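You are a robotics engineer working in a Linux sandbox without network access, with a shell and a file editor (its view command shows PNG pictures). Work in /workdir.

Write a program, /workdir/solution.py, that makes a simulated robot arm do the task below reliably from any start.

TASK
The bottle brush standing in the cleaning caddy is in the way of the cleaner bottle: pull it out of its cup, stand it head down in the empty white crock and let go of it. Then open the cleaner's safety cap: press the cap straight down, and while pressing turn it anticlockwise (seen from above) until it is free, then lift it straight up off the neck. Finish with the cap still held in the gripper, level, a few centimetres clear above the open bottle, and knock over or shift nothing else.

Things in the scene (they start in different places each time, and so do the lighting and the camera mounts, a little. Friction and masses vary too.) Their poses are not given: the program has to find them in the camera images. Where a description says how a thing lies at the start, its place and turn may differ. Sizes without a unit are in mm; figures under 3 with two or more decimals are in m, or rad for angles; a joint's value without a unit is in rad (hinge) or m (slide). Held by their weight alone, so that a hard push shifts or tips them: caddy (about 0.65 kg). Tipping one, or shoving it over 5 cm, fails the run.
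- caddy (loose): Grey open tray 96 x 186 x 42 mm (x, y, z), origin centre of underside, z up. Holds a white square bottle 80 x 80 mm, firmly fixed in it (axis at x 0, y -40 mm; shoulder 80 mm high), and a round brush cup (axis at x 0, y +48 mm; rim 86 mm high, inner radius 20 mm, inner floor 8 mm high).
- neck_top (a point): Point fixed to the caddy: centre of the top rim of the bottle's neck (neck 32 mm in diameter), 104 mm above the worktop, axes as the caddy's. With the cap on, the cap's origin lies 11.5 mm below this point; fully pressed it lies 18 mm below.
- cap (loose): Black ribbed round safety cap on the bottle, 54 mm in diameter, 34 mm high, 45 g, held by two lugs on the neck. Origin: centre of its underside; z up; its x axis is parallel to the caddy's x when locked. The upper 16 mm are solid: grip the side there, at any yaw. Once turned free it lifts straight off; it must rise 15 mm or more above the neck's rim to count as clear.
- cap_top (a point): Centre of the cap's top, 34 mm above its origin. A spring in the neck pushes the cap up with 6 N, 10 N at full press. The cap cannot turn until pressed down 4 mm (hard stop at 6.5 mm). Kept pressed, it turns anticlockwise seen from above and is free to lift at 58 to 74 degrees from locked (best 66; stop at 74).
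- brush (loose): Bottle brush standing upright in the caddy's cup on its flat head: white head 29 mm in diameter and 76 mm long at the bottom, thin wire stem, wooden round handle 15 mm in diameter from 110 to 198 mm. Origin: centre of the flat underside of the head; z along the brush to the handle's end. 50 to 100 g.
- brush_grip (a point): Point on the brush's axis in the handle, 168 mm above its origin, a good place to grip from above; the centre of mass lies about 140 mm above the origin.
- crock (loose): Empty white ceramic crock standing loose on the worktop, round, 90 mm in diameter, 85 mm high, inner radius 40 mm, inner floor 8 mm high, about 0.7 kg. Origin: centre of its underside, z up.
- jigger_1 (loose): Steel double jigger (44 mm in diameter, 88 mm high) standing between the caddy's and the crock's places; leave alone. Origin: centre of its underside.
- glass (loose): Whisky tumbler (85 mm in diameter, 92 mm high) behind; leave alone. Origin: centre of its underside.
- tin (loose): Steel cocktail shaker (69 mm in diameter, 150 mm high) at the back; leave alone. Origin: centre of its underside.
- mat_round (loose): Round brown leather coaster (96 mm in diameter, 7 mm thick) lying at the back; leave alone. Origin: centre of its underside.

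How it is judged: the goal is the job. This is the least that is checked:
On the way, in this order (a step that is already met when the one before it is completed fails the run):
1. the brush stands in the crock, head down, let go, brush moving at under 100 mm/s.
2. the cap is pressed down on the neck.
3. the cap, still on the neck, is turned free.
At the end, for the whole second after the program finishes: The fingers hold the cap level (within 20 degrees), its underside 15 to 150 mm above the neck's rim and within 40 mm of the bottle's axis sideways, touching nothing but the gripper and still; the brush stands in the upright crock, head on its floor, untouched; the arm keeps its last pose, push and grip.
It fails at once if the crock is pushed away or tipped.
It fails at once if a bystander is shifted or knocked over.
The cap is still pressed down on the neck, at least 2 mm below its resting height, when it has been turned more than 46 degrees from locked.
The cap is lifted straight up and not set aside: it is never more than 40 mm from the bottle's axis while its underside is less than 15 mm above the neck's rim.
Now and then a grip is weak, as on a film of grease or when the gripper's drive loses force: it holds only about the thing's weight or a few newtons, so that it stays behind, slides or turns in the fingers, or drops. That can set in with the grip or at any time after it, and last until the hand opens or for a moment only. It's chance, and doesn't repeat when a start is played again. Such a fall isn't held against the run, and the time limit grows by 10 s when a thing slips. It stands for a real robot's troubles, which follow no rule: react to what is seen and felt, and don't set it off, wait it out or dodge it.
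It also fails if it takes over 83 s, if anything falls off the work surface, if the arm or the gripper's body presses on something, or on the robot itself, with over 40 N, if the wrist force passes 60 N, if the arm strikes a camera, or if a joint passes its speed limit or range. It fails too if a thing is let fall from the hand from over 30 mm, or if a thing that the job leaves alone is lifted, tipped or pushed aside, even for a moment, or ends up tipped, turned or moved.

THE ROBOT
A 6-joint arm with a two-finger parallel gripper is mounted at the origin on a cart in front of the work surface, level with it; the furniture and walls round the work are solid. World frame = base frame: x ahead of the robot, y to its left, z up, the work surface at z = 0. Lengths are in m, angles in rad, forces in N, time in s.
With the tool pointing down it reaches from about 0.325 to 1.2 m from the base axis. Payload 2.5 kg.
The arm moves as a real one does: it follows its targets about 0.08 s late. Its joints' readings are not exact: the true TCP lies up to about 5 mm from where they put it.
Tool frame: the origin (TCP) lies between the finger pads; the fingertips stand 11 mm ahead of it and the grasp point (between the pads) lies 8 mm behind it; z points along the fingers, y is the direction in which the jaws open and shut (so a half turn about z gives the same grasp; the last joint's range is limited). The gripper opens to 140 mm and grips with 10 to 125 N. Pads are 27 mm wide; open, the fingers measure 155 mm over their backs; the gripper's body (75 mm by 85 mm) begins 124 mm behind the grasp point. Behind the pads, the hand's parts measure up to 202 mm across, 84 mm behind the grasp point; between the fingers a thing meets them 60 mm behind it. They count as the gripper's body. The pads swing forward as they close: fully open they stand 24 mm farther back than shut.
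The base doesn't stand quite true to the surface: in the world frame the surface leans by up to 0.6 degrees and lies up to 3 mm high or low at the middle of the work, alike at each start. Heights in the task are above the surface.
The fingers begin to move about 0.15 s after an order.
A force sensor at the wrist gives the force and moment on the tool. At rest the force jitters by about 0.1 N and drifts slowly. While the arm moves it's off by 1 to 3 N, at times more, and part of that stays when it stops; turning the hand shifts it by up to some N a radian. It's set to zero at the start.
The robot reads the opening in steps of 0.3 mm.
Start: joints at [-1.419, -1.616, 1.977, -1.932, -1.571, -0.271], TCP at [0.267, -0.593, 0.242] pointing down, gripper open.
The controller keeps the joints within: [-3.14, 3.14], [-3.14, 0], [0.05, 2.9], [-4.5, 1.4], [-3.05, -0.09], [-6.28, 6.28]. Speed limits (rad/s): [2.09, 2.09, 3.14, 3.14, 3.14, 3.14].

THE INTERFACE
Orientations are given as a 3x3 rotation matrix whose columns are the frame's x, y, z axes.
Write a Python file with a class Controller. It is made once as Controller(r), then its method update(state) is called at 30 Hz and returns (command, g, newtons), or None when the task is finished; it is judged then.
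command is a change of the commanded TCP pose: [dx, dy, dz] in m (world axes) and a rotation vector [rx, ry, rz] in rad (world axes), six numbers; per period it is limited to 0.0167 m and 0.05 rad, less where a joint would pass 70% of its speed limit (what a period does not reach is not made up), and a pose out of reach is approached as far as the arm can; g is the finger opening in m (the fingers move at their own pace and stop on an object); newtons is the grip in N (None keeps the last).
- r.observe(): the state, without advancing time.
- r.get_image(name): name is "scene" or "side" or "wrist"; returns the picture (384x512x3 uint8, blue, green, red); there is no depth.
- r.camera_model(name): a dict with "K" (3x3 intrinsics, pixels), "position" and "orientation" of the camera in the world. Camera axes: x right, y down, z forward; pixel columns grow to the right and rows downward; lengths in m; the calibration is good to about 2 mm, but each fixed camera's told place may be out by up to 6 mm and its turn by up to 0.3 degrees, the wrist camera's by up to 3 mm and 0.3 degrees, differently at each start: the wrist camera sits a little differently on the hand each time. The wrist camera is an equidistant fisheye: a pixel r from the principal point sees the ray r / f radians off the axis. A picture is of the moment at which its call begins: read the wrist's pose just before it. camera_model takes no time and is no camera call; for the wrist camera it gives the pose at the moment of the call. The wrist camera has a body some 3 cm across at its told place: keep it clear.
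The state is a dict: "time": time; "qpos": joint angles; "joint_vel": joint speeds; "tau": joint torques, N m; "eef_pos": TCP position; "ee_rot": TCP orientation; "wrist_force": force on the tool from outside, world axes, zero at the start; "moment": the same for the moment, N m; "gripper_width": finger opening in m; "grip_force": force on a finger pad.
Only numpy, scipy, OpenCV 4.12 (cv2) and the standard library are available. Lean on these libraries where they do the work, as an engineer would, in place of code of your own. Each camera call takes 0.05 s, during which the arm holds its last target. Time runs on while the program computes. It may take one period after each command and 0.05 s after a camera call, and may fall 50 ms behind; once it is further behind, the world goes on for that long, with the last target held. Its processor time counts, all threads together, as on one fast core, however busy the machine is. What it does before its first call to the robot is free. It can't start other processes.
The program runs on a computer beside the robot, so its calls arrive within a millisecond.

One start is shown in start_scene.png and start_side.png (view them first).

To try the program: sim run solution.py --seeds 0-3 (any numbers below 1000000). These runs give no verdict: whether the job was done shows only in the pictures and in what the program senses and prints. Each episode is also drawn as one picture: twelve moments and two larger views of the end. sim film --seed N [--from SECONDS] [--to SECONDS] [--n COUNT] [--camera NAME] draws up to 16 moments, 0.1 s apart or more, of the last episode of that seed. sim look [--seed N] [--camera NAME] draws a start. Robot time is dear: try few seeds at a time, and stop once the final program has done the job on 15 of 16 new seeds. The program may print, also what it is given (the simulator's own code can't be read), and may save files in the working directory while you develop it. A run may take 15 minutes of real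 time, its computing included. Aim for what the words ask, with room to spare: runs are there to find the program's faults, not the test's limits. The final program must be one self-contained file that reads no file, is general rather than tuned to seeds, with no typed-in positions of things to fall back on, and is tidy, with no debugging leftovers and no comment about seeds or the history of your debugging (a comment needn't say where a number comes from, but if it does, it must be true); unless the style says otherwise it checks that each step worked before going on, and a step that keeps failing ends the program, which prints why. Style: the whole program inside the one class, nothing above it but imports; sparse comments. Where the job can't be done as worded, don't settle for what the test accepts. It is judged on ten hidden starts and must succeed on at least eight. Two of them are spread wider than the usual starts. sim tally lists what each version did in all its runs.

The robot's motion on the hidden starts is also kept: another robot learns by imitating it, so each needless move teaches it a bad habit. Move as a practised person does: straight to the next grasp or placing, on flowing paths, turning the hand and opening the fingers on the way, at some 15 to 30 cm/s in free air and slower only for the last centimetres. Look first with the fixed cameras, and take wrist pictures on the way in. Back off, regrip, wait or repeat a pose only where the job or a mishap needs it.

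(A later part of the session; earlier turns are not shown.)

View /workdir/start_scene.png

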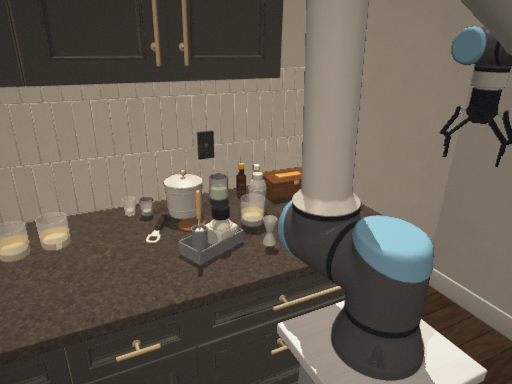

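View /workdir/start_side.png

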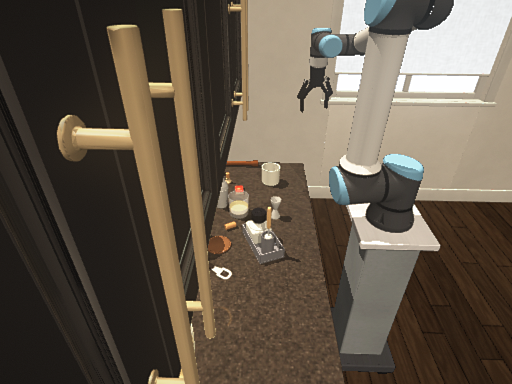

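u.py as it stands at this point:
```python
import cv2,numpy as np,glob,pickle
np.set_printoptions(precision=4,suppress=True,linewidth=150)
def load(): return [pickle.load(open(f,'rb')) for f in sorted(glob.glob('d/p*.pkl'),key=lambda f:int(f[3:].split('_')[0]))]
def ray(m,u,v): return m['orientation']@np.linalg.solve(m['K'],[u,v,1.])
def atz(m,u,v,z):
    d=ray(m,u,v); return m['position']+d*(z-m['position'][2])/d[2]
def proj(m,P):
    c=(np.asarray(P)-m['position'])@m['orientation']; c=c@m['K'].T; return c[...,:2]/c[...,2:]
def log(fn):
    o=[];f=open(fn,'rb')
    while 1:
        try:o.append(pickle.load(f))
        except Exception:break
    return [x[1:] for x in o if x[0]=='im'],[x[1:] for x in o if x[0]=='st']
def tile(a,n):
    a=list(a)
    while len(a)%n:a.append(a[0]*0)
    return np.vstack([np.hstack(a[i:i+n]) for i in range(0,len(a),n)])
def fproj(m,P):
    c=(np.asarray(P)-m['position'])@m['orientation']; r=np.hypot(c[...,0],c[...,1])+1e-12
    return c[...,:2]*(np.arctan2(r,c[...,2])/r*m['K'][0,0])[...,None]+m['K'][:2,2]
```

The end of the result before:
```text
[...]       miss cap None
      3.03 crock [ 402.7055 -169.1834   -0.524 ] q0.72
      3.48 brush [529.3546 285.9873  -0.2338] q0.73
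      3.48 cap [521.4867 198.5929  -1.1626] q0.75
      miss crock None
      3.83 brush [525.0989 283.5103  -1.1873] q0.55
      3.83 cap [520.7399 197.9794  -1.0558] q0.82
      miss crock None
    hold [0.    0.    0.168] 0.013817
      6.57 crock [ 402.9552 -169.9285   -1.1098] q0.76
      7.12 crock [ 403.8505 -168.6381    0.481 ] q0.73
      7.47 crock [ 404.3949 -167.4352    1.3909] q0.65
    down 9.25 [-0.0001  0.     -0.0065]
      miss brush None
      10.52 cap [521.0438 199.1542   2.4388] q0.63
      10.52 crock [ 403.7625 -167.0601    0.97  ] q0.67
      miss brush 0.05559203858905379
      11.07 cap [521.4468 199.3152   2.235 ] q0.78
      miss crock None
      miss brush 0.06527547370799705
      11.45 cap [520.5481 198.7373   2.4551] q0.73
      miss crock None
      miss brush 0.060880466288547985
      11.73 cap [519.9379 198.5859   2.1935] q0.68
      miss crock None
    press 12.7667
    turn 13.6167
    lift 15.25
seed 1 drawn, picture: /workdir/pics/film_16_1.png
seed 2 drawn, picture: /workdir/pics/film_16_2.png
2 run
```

```bash
cd /workdir; cat > sh.py <<'E'
from u import *
import sys
I,S=log(sys.argv[1]); t0,t1=map(float,sys.argv[2:4]); ev=int(sys.argv[4]) if len(sys.argv)>4 else 1
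for st,o,p,R,c in S[::ev]:
  if t0<=st['time']<=t1:
    r=st['ee_rot']; print('%.2f'%st['time'],'p',(st['eef_pos']*1e3).round(1),'cz %.1f'%(p[2]*1e3),'yaw %.1f'%(np.degrees(np.arctan2(-r[0,1]*-1,r[1,1]*-1))%360),'F',st['wrist_force'].round(1),'M',st['moment'].round(2),'w %.1f g %.0f'%(st['gripper_width']*1e3,st['grip_force']))
E
f=logs/217431_1686.pkl; python3 sh.py $f 4.2 5.6 2; echo; python3 sh.py $f 8 9.2; echo; python3 sh.py $f 11.3 15.8; python3 -c "
from u import *
o=[]
for f in sorted(glob.glob('logs/*')):
  I,S=log(f); o+=[x[3] for x in I[5:]]
cv2.imwrite('d/m.png',tile([x[20:320,90:390] for x in o],6))"
```

View /workdir/d/m.png

View /workdir/pics/film_16_1.png

```text
4.25 p [425.7 148.1 166.5] cz 166.6 yaw 180.0 F [-7.9  2.6 -1.2] M [ 0.01  0.44 -0.01] w 70.1 g 0
4.32 p [425.7 148.1 166.5] cz 166.6 yaw 180.0 F [-7.8  2.7 -0.9] M [0.01 0.44 0.  ] w 67.7 g 0
4.38 p [425.8 148.1 166.5] cz 166.6 yaw 180.0 F [-7.9  2.8 -0.9] M [ 0.01  0.45 -0.  ] w 51.9 g 0
4.45 p [425.8 148.1 166.5] cz 166.6 yaw 180.0 F [-8.   2.7 -0.9] M [ 0.01  0.44 -0.01] w 35.0 g 0
4.52 p [425.8 148.1 166.5] cz 166.6 yaw 180.0 F [-7.9  2.7 -0.9] M [ 0.01  0.45 -0.01] w 18.5 g 0
4.58 p [425.9 148.1 166.7] cz 167.4 yaw 180.0 F [-7.8  2.8  0. ] M [ 0.04  0.36 -0.  ] w 13.8 g 29
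4.70 p [425.8 148.1 166.9] cz 171.9 yaw 180.0 F [-7.9  2.6 -2.8] M [0.01 0.52 0.  ] w 13.8 g 29
4.77 p [425.5 148.1 169.1] cz 179.9 yaw 180.0 F [-7.8  2.7 -3.2] M [ 0.01  0.53 -0.  ] w 13.8 g 29
4.83 p [425.4 148.1 174.9] cz 191.4 yaw 180.0 F [-7.9  2.9 -3.1] M [0.01 0.52 0.  ] w 13.8 g 29
4.90 p [425.4 148.1 184.3] cz 206.6 yaw 180.0 F [-8.   2.8 -3.2] M [ 0.01  0.53 -0.  ] w 13.8 g 29
4.97 p [425.4 148.1 197.3] cz 224.8 yaw 180.0 F [-8.2  1.8 -2.9] M [0.01 0.52 0.  ] w 13.8 g 29
5.03 p [425.6 148.1 213.8] cz 243.4 yaw 180.0 F [-8.4  2.3 -2.1] M [ 0.01  0.51 -0.01] w 13.8 g 29
5.10 p [425.8 148.1 232.2] cz 262.1 yaw 180.0 F [-7.9  3.2 -2.1] M [0.01 0.48 0.  ] w 13.8 g 29
5.17 p [425.9 147.9 251.1] cz 280.2 yaw 180.0 F [-8.3  3.1 -1.5] M [0.13 0.52 0.01] w 13.8 g 29
5.23 p [426.5 145.8 269.6] cz 296.0 yaw 180.0 F [-8.   5.7 -2. ] M [0.3  0.55 0.05] w 13.8 g 29
5.30 p [428.2 139.5 286.9] cz 306.4 yaw 180.0 F [-8.9  4.5 -0.1] M [0.39 0.56 0.06] w 13.8 g 29
5.37 p [431.5 127.8 300.6] cz 311.0 yaw 180.0 F [-8.7  4.1  0.2] M [0.28 0.51 0.04] w 13.8 g 29
5.43 p [435.7 112.  308.7] cz 311.8 yaw 180.0 F [-7.9  3.4 -0.7] M [0.11 0.47 0.02] w 13.8 g 29
5.50 p [440.2  94.4 311.7] cz 311.8 yaw 180.0 F [-8.1  2.4 -0.6] M [ 0.03  0.46 -0.  ] w 13.8 g 29
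5.57 p [444.7  76.4 312. ] cz 311.9 yaw 180.0 F [-6.2  3.4 -0.9] M [ 0.01  0.5  -0.  ] w 13.8 g 29

8.02 p [ 530.7 -252.5  174.7] cz 173.2 yaw 180.0 F [-8.   2.9 -1.3] M [ 0.01  0.5  -0.  ] w 13.8 g 29
8.05 p [ 530.8 -252.5  174.2] cz 172.7 yaw 180.0 F [-8.1  3.  -1.7] M [ 0.01  0.5  -0.  ] w 13.8 g 29
8.08 p [ 530.7 -252.5  173.6] cz 172.2 yaw 180.0 F [-8.   2.8 -1.4] M [ 0.02  0.49 -0.  ] w 13.8 g 29
8.12 p [ 530.7 -252.5  173.2] cz 171.7 yaw 180.0 F [-7.9  2.8 -1.4] M [ 0.01  0.5  -0.01] w 13.8 g 29
8.15 p [ 530.8 -252.5  172.7] cz 171.2 yaw 180.0 F [-7.8  2.6 -1.5] M [0.02 0.5  0.  ] w 13.8 g 29
8.18 p [ 530.8 -252.5  172.2] cz 170.7 yaw 180.0 F [-7.8  2.8 -1.7] M [0.01 0.5  0.  ] w 13.8 g 29
8.22 p [ 530.8 -252.5  171.7] cz 170.2 yaw 180.0 F [-7.8  3.  -1.9] M [0.02 0.5  0.  ] w 13.8 g 29
8.25 p [ 530.8 -252.5  171.2] cz 169.7 yaw 180.0 F [-8.1  2.8 -1.7] M [ 0.02  0.5  -0.01] w 13.8 g 29
8.28 p [ 530.8 -252.5  170.7] cz 169.2 yaw 180.0 F [-8.2  2.9 -1.5] M [0.02 0.5  0.  ] w 13.8 g 29
8.32 p [ 530.7 -252.5  170.2] cz 168.7 yaw 180.0 F [-8.2  2.6 -1.6] M [ 0.01  0.5  -0.01] w 13.8 g 29
8.35 p [ 530.7 -252.5  169.6] cz 168.2 yaw 180.0 F [-8.1  2.7 -1.6] M [0.02 0.5  0.01] w 13.8 g 29
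8.38 p [ 530.7 -252.5  169.1] cz 167.7 yaw 180.0 F [-8.   2.7 -1.3] M [ 0.01  0.5  -0.  ] w 13.8 g 29
8.42 p [ 530.8 -252.5  168.7] cz 167.2 yaw 180.0 F [-7.9  2.8 -1.3] M [ 0.01  0.5  -0.  ] w 13.8 g 29
8.45 p [ 530.8 -252.5  168.2] cz 166.7 yaw 180.0 F [-7.8  2.8 -1.8] M [ 0.02  0.5  -0.  ] w 13.8 g 29
8.48 p [ 530.8 -252.5  167.6] cz 166.2 yaw 180.0 F [-7.9  2.9 -1.8] M [ 0.01  0.5  -0.  ] w 13.8 g 29
8.52 p [ 530.7 -252.5  167.2] cz 165.7 yaw 180.0 F [-8.2  2.8 -1.5] M [ 0.02  0.5  -0.  ] w 13.8 g 29
8.55 p [ 530.7 -252.5  166.7] cz 165.2 yaw 180.0 F [-8.1  3.  -1.5] M [ 0.02  0.5  -0.  ] w 13.8 g 29
8.58 p [ 530.7 -252.5  166.1] cz 164.7 yaw 180.0 F [-8.   2.9 -1.7] M [ 0.02  0.5  -0.  ] w 13.8 g 29
8.62 p [ 530.9 -252.6  165.8] cz 165.8 yaw 180.0 F [-8.5  3.2  7.7] M [0.24 0.21 0.02] w 13.8 g 30
8.65 p [ 531.2 -252.9  165.8] cz 165.8 yaw 180.0 F [-9.2  3.8 12.2] M [0.62 0.25 0.08] w 13.8 g 31
8.68 p [ 531.3 -253.   166. ] cz 165.8 yaw 180.0 F [-9.   3.7  4.6] M [0.53 0.63 0.07] w 13.8 g 30
8.72 p [ 531.1 -252.8  166. ] cz 165.8 yaw 180.0 F [-8.8  3.5  1.7] M [0.37 0.65 0.05] w 13.8 g 30
8.75 p [ 531.  -252.8  166. ] cz 165.8 yaw 180.0 F [-8.5  3.2  1.3] M [0.26 0.59 0.03] w 13.8 g 29
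8.78 p [ 531.  -252.7  166. ] cz 165.8 yaw 180.0 F [-8.5  3.2  1.2] M [0.21 0.56 0.02] w 13.8 g 29
8.82 p [ 531.  -252.7  166. ] cz 165.8 yaw 180.0 F [-8.2  2.8 -0.9] M [0.04 0.48 0.01] w 15.8 g 0
8.85 p [ 530.9 -252.6  165.9] cz 165.8 yaw 180.0 F [-8.   2.8 -0.9] M [ 0.02  0.46 -0.  ] w 23.6 g 0
8.88 p [ 530.9 -252.6  165.9] cz 165.8 yaw 180.0 F [-8.1  2.8 -0.7] M [ 0.02  0.45 -0.01] w 32.0 g 0
8.92 p [ 530.9 -252.6  165.8] cz 166.7 yaw 180.0 F [-8.1  2.8 -0.8] M [ 0.02  0.46 -0.  ] w 40.1 g 0
8.95 p [ 530.9 -252.6  165.9] cz 168.5 yaw 180.0 F [-7.9  2.8 -1. ] M [ 0.01  0.45 -0.  ] w 48.5 g 0
8.98 p [ 530.8 -252.5  166.1] cz 171.2 yaw 180.0 F [-8.   2.8 -1.6] M [ 0.01  0.46 -0.  ] w 57.0 g 0
9.02 p [ 530.8 -252.5  166.9] cz 174.7 yaw 180.0 F [-8.1  2.6 -2.2] M [ 0.02  0.48 -0.  ] w 65.4 g 0
9.05 p [ 530.7 -252.5  168.4] cz 179.2 yaw 180.0 F [-7.5  2.7 -2.4] M [ 0.01  0.48 -0.  ] w 69.4 g 0
9.08 p [ 530.6 -252.4  170.9] cz 184.5 yaw 180.0 F [-7.9  2.4 -2.3] M [ 0.01  0.47 -0.  ] w 72.5 g 0
9.12 p [ 530.6 -252.4  174.2] cz 190.7 yaw 180.0 F [-8.2  2.7 -1.9] M [ 0.01  0.48 -0.  ] w 79.9 g 0
9.15 p [ 530.6 -252.4  178.5] cz 197.8 yaw 180.0 F [-7.9  2.8 -1.6] M [ 0.01  0.48 -0.01] w 88.0 g 0
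9.18 p [ 530.6 -252.4  183.6] cz 205.8 yaw 180.0 F [-7.8  2.9 -2. ] M [-0.01  0.47 -0.  ] w 89.6 g 0

11.32 p [467.4  73.5 121.2] cz 115.6 yaw 146.8 F [-7.3  6.4 -0.2] M [0.02 0.03 0.03] w 90.0 g 0
11.35 p [467.4  73.5 119.1] cz 114.6 yaw 146.8 F [-7.   6.  -0.4] M [0.02 0.03 0.03] w 90.0 g 0
11.38 p [467.4  73.5 117.3] cz 113.8 yaw 146.8 F [-7.1  5.4 -0.2] M [0.02 0.04 0.03] w 90.0 g 0
11.42 p [467.4  73.5 115.9] cz 113.7 yaw 146.8 F [-7.   5.6 -0.7] M [0.02 0.03 0.03] w 90.0 g 0
11.45 p [467.4  73.5 114.8] cz 113.7 yaw 146.8 F [-7.1  5.2 -0.6] M [0.02 0.03 0.03] w 90.0 g 0
11.48 p [467.4  73.5 114.1] cz 113.7 yaw 146.8 F [-7.2  5.4 -0.6] M [0.02 0.03 0.03] w 90.0 g 0
11.52 p [467.3  73.5 113.7] cz 113.7 yaw 146.8 F [-7.1  5.2 -0.2] M [0.02 0.03 0.04] w 90.0 g 0
11.55 p [467.4  73.5 113.6] cz 113.7 yaw 146.8 F [-7.1  5.4  0.1] M [0.02 0.03 0.03] w 90.0 g 0
11.63 p [467.5  73.5 113.7] cz 113.7 yaw 146.8 F [-7.2  5.4  0.1] M [0.02 0.04 0.03] w 90.0 g 0
11.67 p [467.5  73.5 113.7] cz 113.7 yaw 146.8 F [-7.2  5.3 -0. ] M [0.02 0.04 0.03] w 90.0 g 0
11.70 p [467.5  73.5 113.7] cz 113.7 yaw 146.8 F [-7.2  5.3  0. ] M [0.02 0.04 0.03] w 90.0 g 0
11.73 p [467.5  73.5 113.7] cz 113.7 yaw 146.8 F [-7.2  5.4 -0. ] M [0.02 0.04 0.03] w 90.0 g 0
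11.77 p [467.5  73.5 113.7] cz 113.7 yaw 146.8 F [-7.1  5.4  0. ] M [0.02 0.02 0.03] w 87.6 g 0
11.80 p [467.5  73.5 113.7] cz 113.7 yaw 146.8 F [-7.1  5.3 -0.2] M [0.02 0.03 0.03] w 80.2 g 0
11.83 p [467.5  73.5 113.7] cz 113.7 yaw 146.8 F [-7.2  5.4 -0.1] M [0.02 0.04 0.03] w 71.8 g 0
11.87 p [467.5  73.5 113.7] cz 113.7 yaw 146.8 F [-7.1  5.4 -0.2] M [0.02 0.03 0.03] w 63.4 g 0
11.90 p [467.5  73.5 113.8] cz 113.7 yaw 146.8 F [-7.2  5.5 -0. ] M [0.02 0.03 0.04] w 55.3 g 0
11.93 p [467.6  73.4 113.8] cz 113.7 yaw 146.8 F [-10.6   4.8   5.8] M [-0.16  1.28  0.04] w 50.9 g 61
11.97 p [467.6  73.4 113.9] cz 113.3 yaw 146.8 F [-10.7   4.9   5.7] M [-0.13  1.31  0.03] w 50.9 g 61
12.05 p [467.6  73.4 113.9] cz 112.9 yaw 146.8 F [-11.    4.9   5.7] M [-0.14  1.37  0.03] w 50.9 g 61
12.08 p [467.6  73.4 113.8] cz 112.5 yaw 146.8 F [-11.2   4.9   5.7] M [-0.12  1.49  0.03] w 50.9 g 61
12.12 p [467.6  73.4 113.5] cz 112.1 yaw 146.8 F [-11.2   5.1   5.9] M [-0.11  1.47  0.03] w 50.9 g 61
12.15 p [467.6  73.4 113.2] cz 111.7 yaw 146.8 F [-11.2   5.1   5.9] M [-0.11  1.46  0.04] w 50.9 g 61
12.18 p [467.6  73.4 112.8] cz 111.3 yaw 146.8 F [-11.3   5.1   6.4] M [-0.09  1.47  0.03] w 50.9 g 61
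12.22 p [467.6  73.4 112.4] cz 110.9 yaw 146.8 F [-11.1   5.2   6.7] M [-0.07  1.49  0.04] w 50.9 g 61
12.25 p [467.6  73.4 112. ] cz 110.5 yaw 146.8 F [-11.4   5.4   6.8] M [-0.06  1.52  0.04] w 50.9 g 61
12.28 p [467.6  73.4 111.6] cz 110.1 yaw 146.8 F [-11.5   5.2   6.9] M [-0.04  1.56  0.03] w 50.9 g 61
12.32 p [467.6  73.4 111.2] cz 109.7 yaw 146.8 F [-11.7   5.2   7.2] M [-0.04  1.6   0.04] w 50.9 g 61
12.35 p [467.6  73.4 110.8] cz 109.3 yaw 146.8 F [-11.6   5.2   7.4] M [-0.01  1.64  0.04] w 50.9 g 61
12.38 p [467.6  73.4 110.4] cz 108.9 yaw 146.8 F [-11.9   5.3   7.6] M [0.   1.68 0.03] w 50.9 g 61
12.42 p [467.6  73.4 110. ] cz 108.5 yaw 146.8 F [-12.1   5.2   8.2] M [0.01 1.73 0.04] w 50.9 g 61
12.45 p [467.6  73.4 109.6] cz 108.1 yaw 146.8 F [-12.1   5.4   8.4] M [0.04 1.77 0.03] w 50.9 g 61
12.48 p [467.6  73.4 109.2] cz 107.7 yaw 146.8 F [-12.5   5.6   8.6] M [0.04 1.81 0.03] w 50.9 g 61
12.52 p [467.6  73.4 108.8] cz 107.3 yaw 146.8 F [-12.6   5.7   9.2] M [0.07 1.85 0.04] w 50.9 g 61
12.55 p [467.6  73.4 108.5] cz 106.9 yaw 146.8 F [-12.5   5.7   9.2] M [0.08 1.9  0.04] w 50.9 g 61
12.58 p [467.6  73.4 108.1] cz 106.5 yaw 146.8 F [-12.6   5.9   9.2] M [0.09 1.93 0.03] w 50.9 g 61
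12.62 p [467.6  73.4 107.7] cz 107.7 yaw 146.8 F [-17.5   7.1  22.9] M [0.49 3.44 0.03] w 50.9 g 62
12.65 p [467.9  73.4 107.6] cz 107.7 yaw 146.8 F [-17.2   7.5  24.9] M [0.63 3.54 0.08] w 50.9 g 62
12.68 p [468.   73.4 107.7] cz 107.7 yaw 146.8 F [-12.5   6.2  10.4] M [0.24 1.87 0.04] w 50.9 g 61
12.72 p [467.9  73.3 107.9] cz 107.7 yaw 146.8 F [-11.5   6.    9.6] M [0.2  1.46 0.04] w 50.9 g 61
12.75 p [468.   73.3 108. ] cz 107.7 yaw 146.8 F [-11.6   5.9   9.4] M [0.19 1.48 0.04] w 50.9 g 61
12.78 p [468.   73.3 108.1] cz 107.7 yaw 146.8 F [-11.2   6.    9.3] M [0.17 1.35 0.04] w 50.9 g 61
12.82 p [467.9  73.3 108.1] cz 107.7 yaw 146.8 F [-11.    6.    9.2] M [0.16 1.34 0.04] w 50.9 g 61
12.85 p [467.9  73.3 108.1] cz 107.7 yaw 146.8 F [-10.9   6.    9.3] M [0.14 1.33 0.04] w 50.9 g 61
12.88 p [467.9  73.3 108. ] cz 107.7 yaw 146.8 F [-10.9   5.8   9.2] M [0.15 1.32 0.03] w 50.9 g 61
12.92 p [467.9  73.3 108.1] cz 107.7 yaw 147.0 F [-10.9   5.9   9.4] M [0.14 1.32 0.01] w 50.9 g 61
12.95 p [468.   73.3 108.1] cz 107.7 yaw 147.2 F [-10.3   5.9   9.6] M [ 0.14  1.13 -0.02] w 50.9 g 61
12.98 p [468.   73.3 108.1] cz 107.7 yaw 147.7 F [-9.8  5.4  9.2] M [ 0.12  0.98 -0.01] w 50.9 g 61
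13.02 p [468.1  73.3 108.1] cz 107.7 yaw 148.3 F [-9.7  5.2  9.1] M [ 0.11  0.82 -0.02] w 50.9 g 61
13.05 p [468.1  73.3 108.2] cz 107.7 yaw 149.1 F [-9.4  5.6  9.3] M [ 0.09  0.67 -0.03] w 50.9 g 61
13.08 p [468.1  73.3 108.2] cz 107.7 yaw 150.1 F [-8.9  5.9  8.9] M [ 0.08  0.53 -0.02] w 50.9 g 61
13.12 p [468.2  73.3 108.2] cz 107.7 yaw 151.2 F [-8.5  5.8  9.2] M [ 0.07  0.42 -0.03] w 50.9 g 61
13.15 p [468.2  73.3 108.3] cz 107.7 yaw 152.4 F [-8.4  5.6  9.3] M [ 0.07  0.33 -0.03] w 50.9 g 61
13.18 p [468.3  73.3 108.3] cz 107.7 yaw 153.8 F [-8.   5.4  9.2] M [ 0.05  0.27 -0.03] w 50.9 g 61
13.22 p [468.3  73.3 108.3] cz 107.7 yaw 155.3 F [-7.2  4.6  9.4] M [ 0.04  0.21 -0.03] w 50.9 g 61
13.25 p [468.3  73.3 108.3] cz 107.7 yaw 156.9 F [-7.3  5.3  9.1] M [ 0.04  0.17 -0.04] w 50.9 g 61
13.28 p [468.3  73.3 108.3] cz 107.7 yaw 158.6 F [-7.3  5.1  8.8] M [ 0.03  0.14 -0.03] w 50.9 g 61
13.32 p [468.3  73.2 108.4] cz 107.7 yaw 160.4 F [-7.2  5.   8.7] M [ 0.03  0.11 -0.03] w 50.9 g 61
13.35 p [468.4  73.3 108.4] cz 107.7 yaw 162.3 F [-7.3  4.1  8.6] M [ 0.02  0.1  -0.04] w 50.9 g 61
13.38 p [468.4  73.3 108.4] cz 107.7 yaw 164.3 F [-7.8  4.5  8.5] M [ 0.02  0.09 -0.04] w 50.9 g 61
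13.42 p [468.4  73.3 108.4] cz 107.7 yaw 166.3 F [-7.9  3.5  8.5] M [ 0.02  0.07 -0.05] w 50.9 g 61
13.45 p [468.4  73.2 108.4] cz 107.7 yaw 168.4 F [-8.  3.  9.] M [ 0.01  0.08 -0.05] w 50.9 g 61
13.48 p [468.4  73.3 108.4] cz 107.7 yaw 170.5 F [-8.2  3.   8.8] M [ 0.02  0.07 -0.05] w 50.9 g 61
13.52 p [468.4  73.3 108.4] cz 107.7 yaw 172.7 F [-7.6  3.3  8.7] M [ 0.    0.06 -0.06] w 50.9 g 61
13.55 p [468.4  73.2 108.4] cz 107.7 yaw 174.9 F [-7.7  3.4  9.3] M [ 0.    0.06 -0.06] w 50.9 g 61
13.58 p [468.4  73.2 108.4] cz 107.7 yaw 177.2 F [-8.3  2.8  8.7] M [-0.01  0.05 -0.05] w 50.9 g 61
13.62 p [468.4  73.2 108.4] cz 107.7 yaw 179.4 F [-7.8  2.5  8.7] M [-0.    0.05 -0.06] w 50.9 g 61
13.65 p [468.4  73.3 108.4] cz 107.7 yaw 181.6 F [-6.9  2.6  8.5] M [-0.01  0.05 -0.06] w 50.9 g 61
13.68 p [468.4  73.2 108.4] cz 107.7 yaw 183.9 F [-6.9  2.   8.6] M [-0.01  0.05 -0.06] w 50.9 g 61
13.72 p [468.4  73.2 108.4] cz 107.7 yaw 186.1 F [-7.7  2.1  8.5] M [-0.01  0.05 -0.06] w 50.9 g 61
13.75 p [468.4  73.3 108.4] cz 107.7 yaw 188.3 F [-6.7  1.8  9.1] M [-0.01  0.04 -0.07] w 50.9 g 61
13.78 p [468.4  73.2 108.4] cz 107.7 yaw 190.4 F [-7.3  1.6  9. ] M [-0.02  0.04 -0.06] w 50.9 g 61
13.82 p [468.4  73.2 108.4] cz 107.7 yaw 192.6 F [-6.6  1.   8.2] M [-0.02  0.04 -0.06] w 50.9 g 61
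13.85 p [468.4  73.2 108.4] cz 107.7 yaw 194.6 F [-6.8  1.8  8. ] M [-0.02  0.05 -0.07] w 50.9 g 61
13.88 p [468.4  73.2 108.4] cz 107.7 yaw 196.6 F [-6.6  0.9  8.9] M [-0.02  0.04 -0.07] w 50.9 g 61
13.92 p [468.4  73.3 108.4] cz 107.7 yaw 198.5 F [-7.2  1.3  9.1] M [-0.03  0.04 -0.07] w 50.9 g 61
13.95 p [468.4  73.2 108.4] cz 107.7 yaw 200.4 F [-7.2  1.4  8.7] M [-0.04  0.05 -0.07] w 50.9 g 61
13.98 p [468.4  73.2 108.4] cz 107.7 yaw 202.1 F [-6.9  1.3  9.2] M [-0.04  0.04 -0.07] w 50.9 g 61
14.02 p [468.4  73.2 108.4] cz 107.7 yaw 203.7 F [-6.6  0.5  8.5] M [-0.04  0.04 -0.07] w 50.9 g 61
14.05 p [468.4  73.2 108.4] cz 107.7 yaw 205.3 F [-6.5  0.4  9.2] M [-0.04  0.04 -0.07] w 50.9 g 61
14.08 p [468.4  73.2 108.4] cz 107.7 yaw 206.7 F [-6.2  0.7  8.9] M [-0.06  0.05 -0.07] w 50.9 g 61
14.12 p [468.4  73.2 108.4] cz 107.7 yaw 208.0 F [-6.3  0.5  8.7] M [-0.06  0.04 -0.07] w 50.9 g 61
14.15 p [468.4  73.2 108.4] cz 107.7 yaw 209.1 F [-6.   0.5  9. ] M [-0.06  0.04 -0.07] w 50.9 g 61
14.18 p [468.4  73.2 108.4] cz 107.7 yaw 210.1 F [-5.6  0.2  9.4] M [-0.06  0.04 -0.07] w 50.9 g 61
14.22 p [468.4  73.2 108.4] cz 107.7 yaw 211.0 F [-6.4  0.2  9. ] M [-0.06  0.04 -0.07] w 50.9 g 61
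14.25 p [468.4  73.2 108.4] cz 107.7 yaw 211.7 F [-6.3  0.2  9.4] M [-0.07  0.04 -0.08] w 50.9 g 61
14.28 p [468.4  73.2 108.4] cz 107.7 yaw 212.2 F [-6.4  0.4  9.1] M [-0.07  0.04 -0.07] w 50.9 g 61
14.32 p [468.4  73.2 108.4] cz 107.7 yaw 212.5 F [-6.4  0.3  8.8] M [-0.07  0.04 -0.08] w 50.9 g 61
14.35 p [468.4  73.2 108.4] cz 107.7 yaw 212.6 F [-6.3  0.2  8.9] M [-0.07  0.04 -0.08] w 50.9 g 61
14.38 p [468.4  73.2 108.4] cz 107.7 yaw 212.7 F [-6.4  0.2  8.9] M [-0.06  0.04 -0.08] w 50.9 g 61
14.42 p [468.4  73.2 108.4] cz 108.6 yaw 212.7 F [-6.5  0.3  8.7] M [-0.07  0.04 -0.09] w 50.9 g 61
14.50 p [468.4  73.2 108.4] cz 110.3 yaw 212.8 F [-6.   0.4  8.3] M [-0.08 -0.1  -0.07] w 50.9 g 61
14.53 p [468.3  73.3 108.6] cz 112.3 yaw 212.8 F [-5.3  0.3  7.6] M [-0.11 -0.36 -0.07] w 50.9 g 61
14.57 p [468.3  73.3 109.5] cz 114.3 yaw 212.8 F [-4.8  0.2  6.9] M [-0.17 -0.6  -0.07] w 50.9 g 61
14.60 p [468.3  73.3 110.9] cz 116.3 yaw 212.8 F [-4.2  0.1  6.3] M [-0.22 -0.59 -0.07] w 50.9 g 61
14.63 p [468.3  73.3 112.7] cz 118.3 yaw 212.8 F [-4.4 -0.1  5.7] M [-0.26 -0.56 -0.06] w 50.9 g 61
14.67 p [468.3  73.2 114.6] cz 120.3 yaw 212.8 F [-4.1 -0.5  4.9] M [-0.33 -0.62 -0.05] w 50.9 g 61
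14.70 p [468.2  73.2 116.5] cz 122.3 yaw 212.8 F [-3.7 -0.6  3.7] M [-0.37 -0.67 -0.05] w 50.9 g 61
14.73 p [468.1  73.3 118.4] cz 124.3 yaw 212.8 F [-6.6  0.5 -0.7] M [ 0.01  0.06 -0.03] w 50.9 g 60
14.77 p [467.8  73.4 120.2] cz 126.3 yaw 212.8 F [-6.   0.6 -1. ] M [ 0.01  0.06 -0.03] w 50.9 g 60
14.80 p [467.7  73.4 122.1] cz 128.3 yaw 212.8 F [-5.9  0.3 -0.8] M [-0.    0.04 -0.03] w 50.9 g 60
14.83 p [467.6  73.4 124. ] cz 130.3 yaw 212.8 F [-6.1  0.5 -0.6] M [-0.    0.03 -0.04] w 50.9 g 60
14.87 p [467.6  73.4 126. ] cz 132.3 yaw 212.8 F [-6.2  0.2 -0.3] M [-0.01  0.03 -0.04] w 50.9 g 60
14.90 p [467.6  73.4 128. ] cz 134.3 yaw 212.8 F [-6.   0.2 -0.5] M [-0.01  0.03 -0.04] w 50.9 g 60
14.93 p [467.6  73.4 130. ] cz 136.3 yaw 212.8 F [-6.3  0.4 -0.6] M [-0.    0.02 -0.04] w 50.9 g 60
14.97 p [467.6  73.4 132. ] cz 138.3 yaw 212.8 F [-6.2  0.2 -0.4] M [-0.    0.03 -0.04] w 50.9 g 60
15.00 p [467.6  73.4 134. ] cz 140.3 yaw 212.8 F [-5.8  0.  -0.1] M [-0.    0.02 -0.03] w 50.9 g 60
15.03 p [467.6  73.4 136. ] cz 142.3 yaw 212.8 F [-6.  -0.1 -0.5] M [ 0.    0.02 -0.03] w 50.9 g 60
15.07 p [467.6  73.4 138. ] cz 144.3 yaw 212.8 F [-6.   0.4 -0.3] M [-0.    0.02 -0.04] w 50.9 g 60
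15.10 p [467.6  73.4 140. ] cz 146.3 yaw 212.8 F [-6.2 -0.1 -0.4] M [-0.01  0.03 -0.03] w 50.9 g 60
15.13 p [467.6  73.4 142. ] cz 148.3 yaw 212.8 F [-6.2  0.1 -0.5] M [-0.    0.02 -0.03] w 50.9 g 60
15.17 p [467.6  73.4 144. ] cz 150.3 yaw 212.8 F [-6.3  0.2 -0.7] M [-0.01  0.03 -0.03] w 50.9 g 60
15.20 p [467.6  73.4 146. ] cz 152.3 yaw 212.8 F [-6.2  0.1 -1.1] M [ 0.    0.03 -0.03] w 50.9 g 60
15.23 p [467.6  73.4 148. ] cz 154.3 yaw 212.8 F [-6.4  0.5 -0.8] M [-0.01  0.02 -0.04] w 50.9 g 60
15.27 p [467.6  73.4 150. ] cz 156.1 yaw 212.8 F [-6.2  0.9 -0.6] M [-0.    0.03 -0.03] w 50.9 g 60
15.30 p [467.6  73.4 152. ] cz 157.5 yaw 212.8 F [-6.4  0.8 -0.9] M [-0.    0.04 -0.03] w 50.9 g 60
15.33 p [467.6  73.4 153.9] cz 158.7 yaw 212.8 F [-6.1  0.2 -0.6] M [-0.01  0.03 -0.03] w 50.9 g 60
15.37 p [467.7  73.4 155.7] cz 159.5 yaw 212.8 F [-5.8 -0.1 -0.1] M [-0.01  0.04 -0.04] w 50.9 g 60
15.40 p [467.7  73.4 157.2] cz 159.7 yaw 212.8 F [-5.8  0.4  0.1] M [-0.01  0.03 -0.04] w 50.9 g 60
15.43 p [467.7  73.4 158.4] cz 159.7 yaw 212.8 F [-6.3  0.2  0.4] M [-0.    0.04 -0.04] w 50.9 g 60
15.47 p [467.8  73.4 159.2] cz 159.7 yaw 212.8 F [-6.1  0.2  0.1] M [-0.    0.03 -0.03] w 50.9 g 60
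15.50 p [467.8  73.4 159.6] cz 159.7 yaw 212.8 F [-6.   0.3 -0.2] M [-0.    0.03 -0.03] w 50.9 g 60
15.53 p [467.7  73.4 159.7] cz 159.7 yaw 212.8 F [-6.   0.4 -0.5] M [-0.01  0.02 -0.03] w 50.9 g 60
15.57 p [467.7  73.4 159.8] cz 159.7 yaw 212.8 F [-6.1  0.4 -0.6] M [-0.01  0.03 -0.03] w 50.9 g 60
15.60 p [467.7  73.4 159.7] cz 159.7 yaw 212.8 F [-6.1  0.3 -0.7] M [-0.    0.03 -0.03] w 50.9 g 60
15.63 p [467.6  73.4 159.7] cz 159.7 yaw 212.8 F [-6.1  0.3 -0.7] M [-0.    0.02 -0.03] w 50.9 g 60
```

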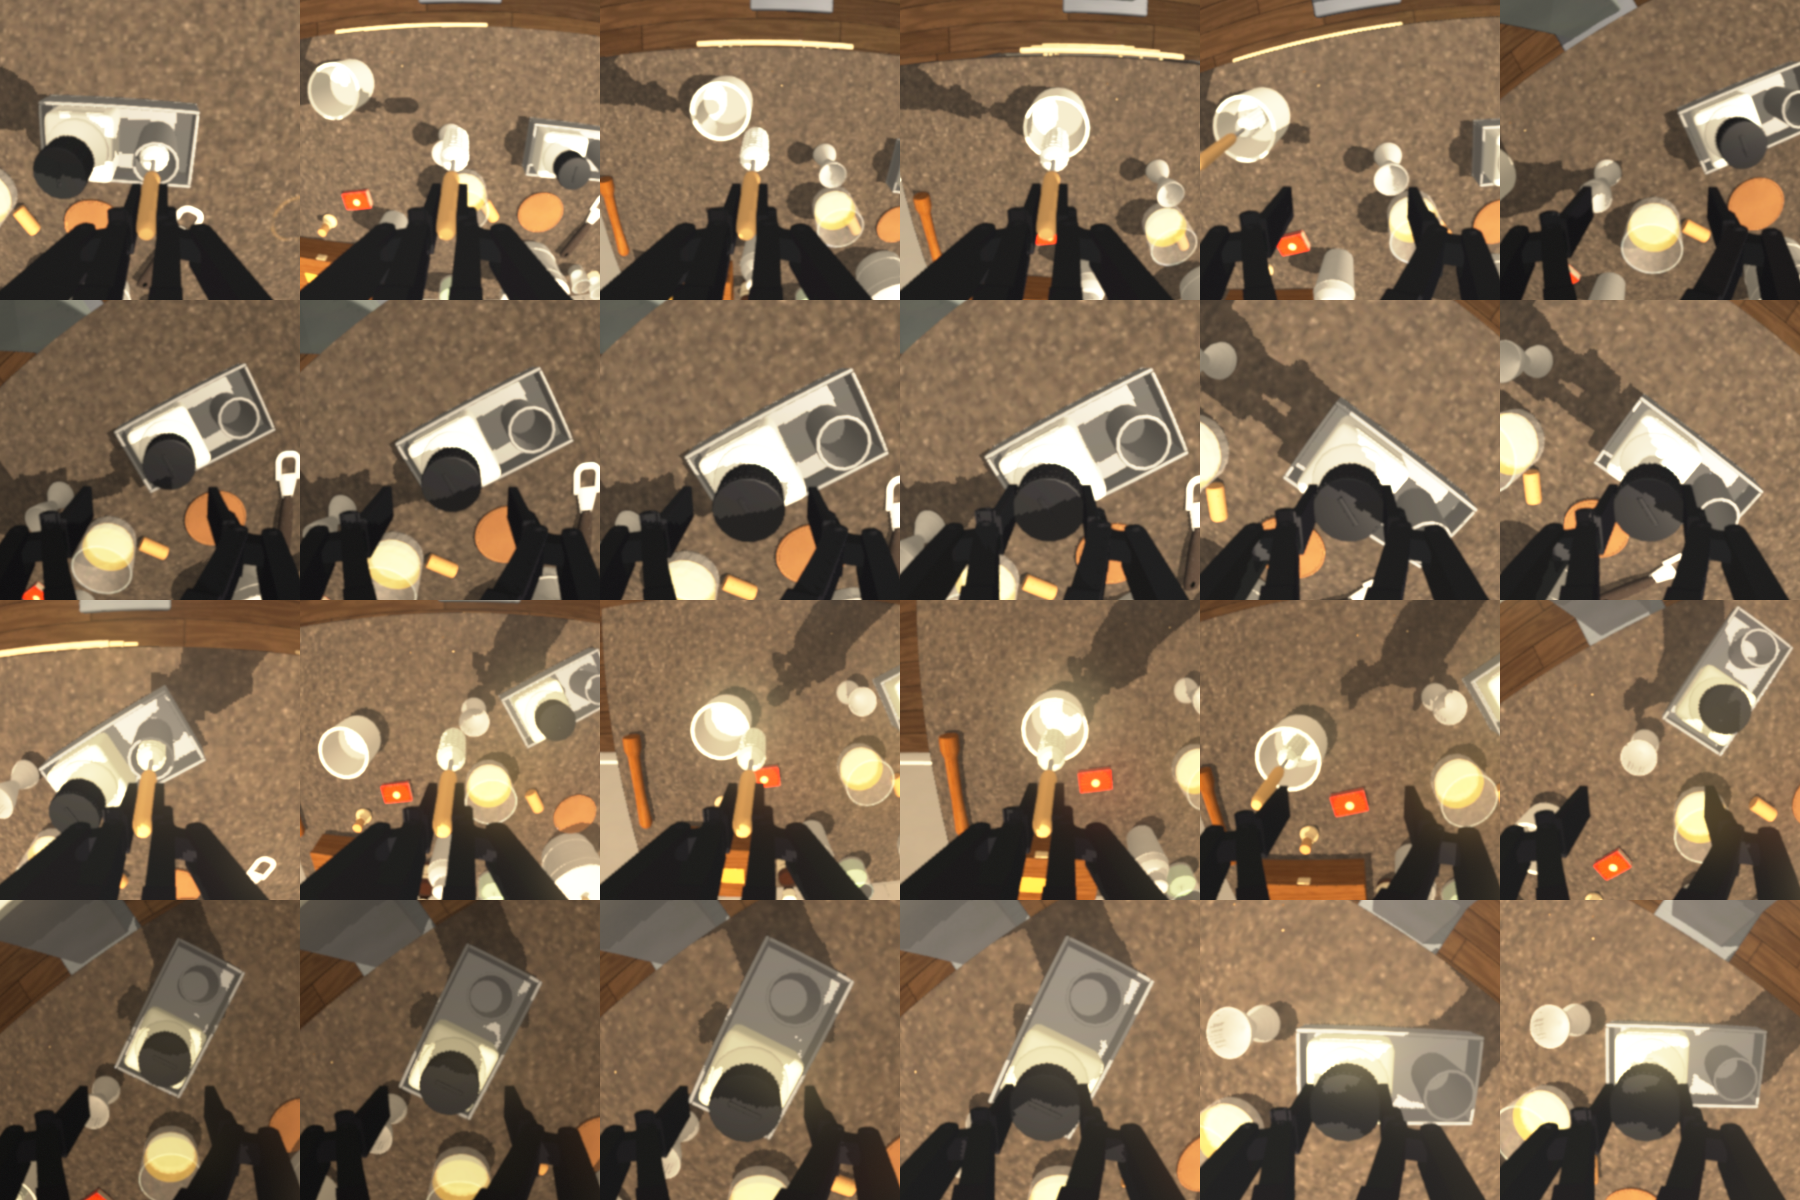

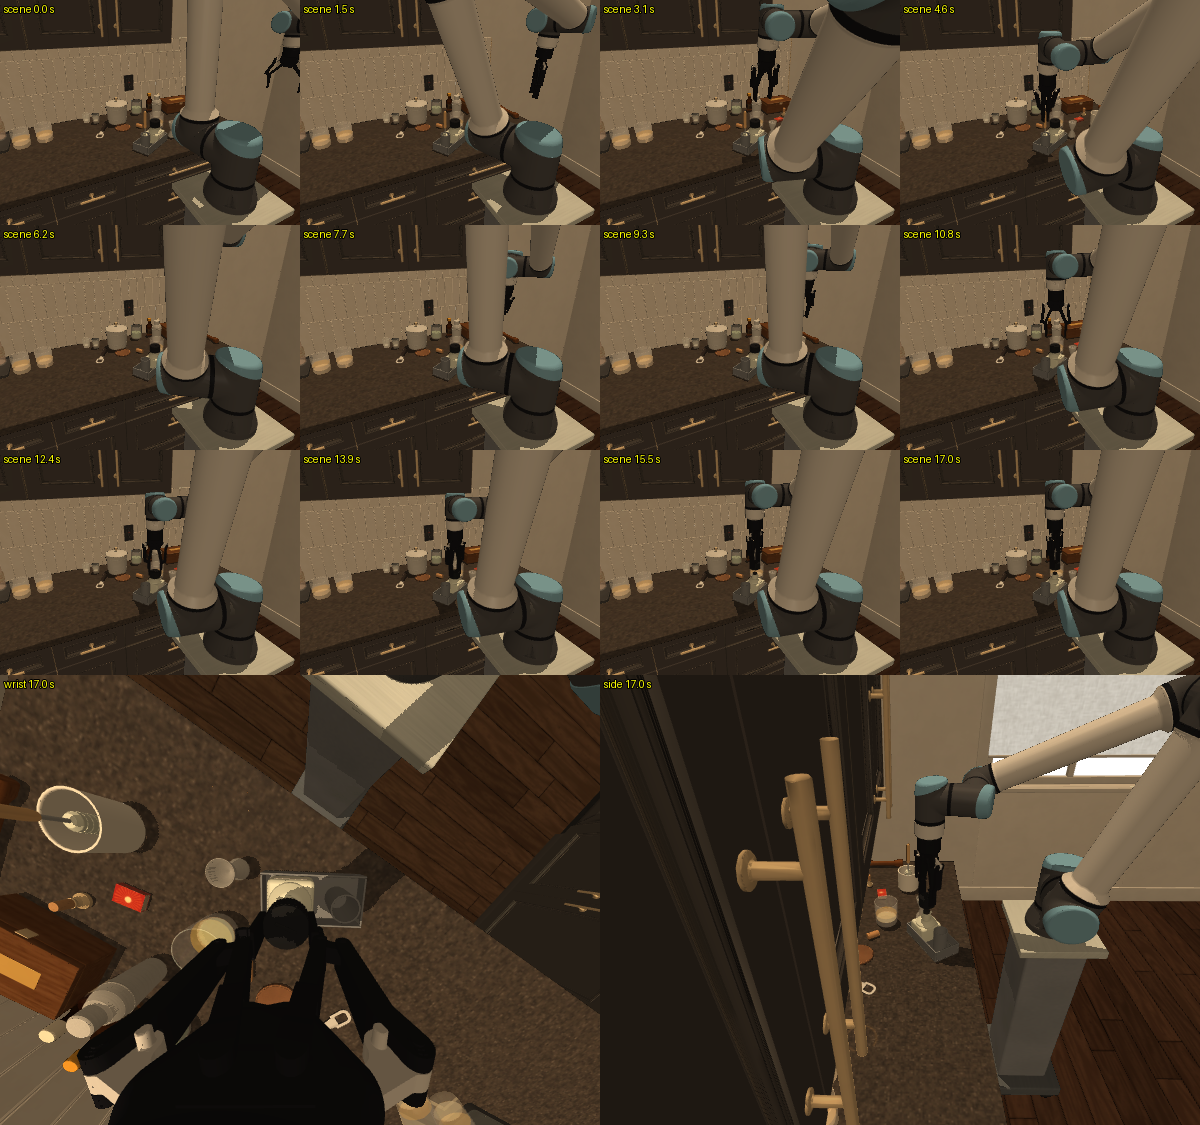

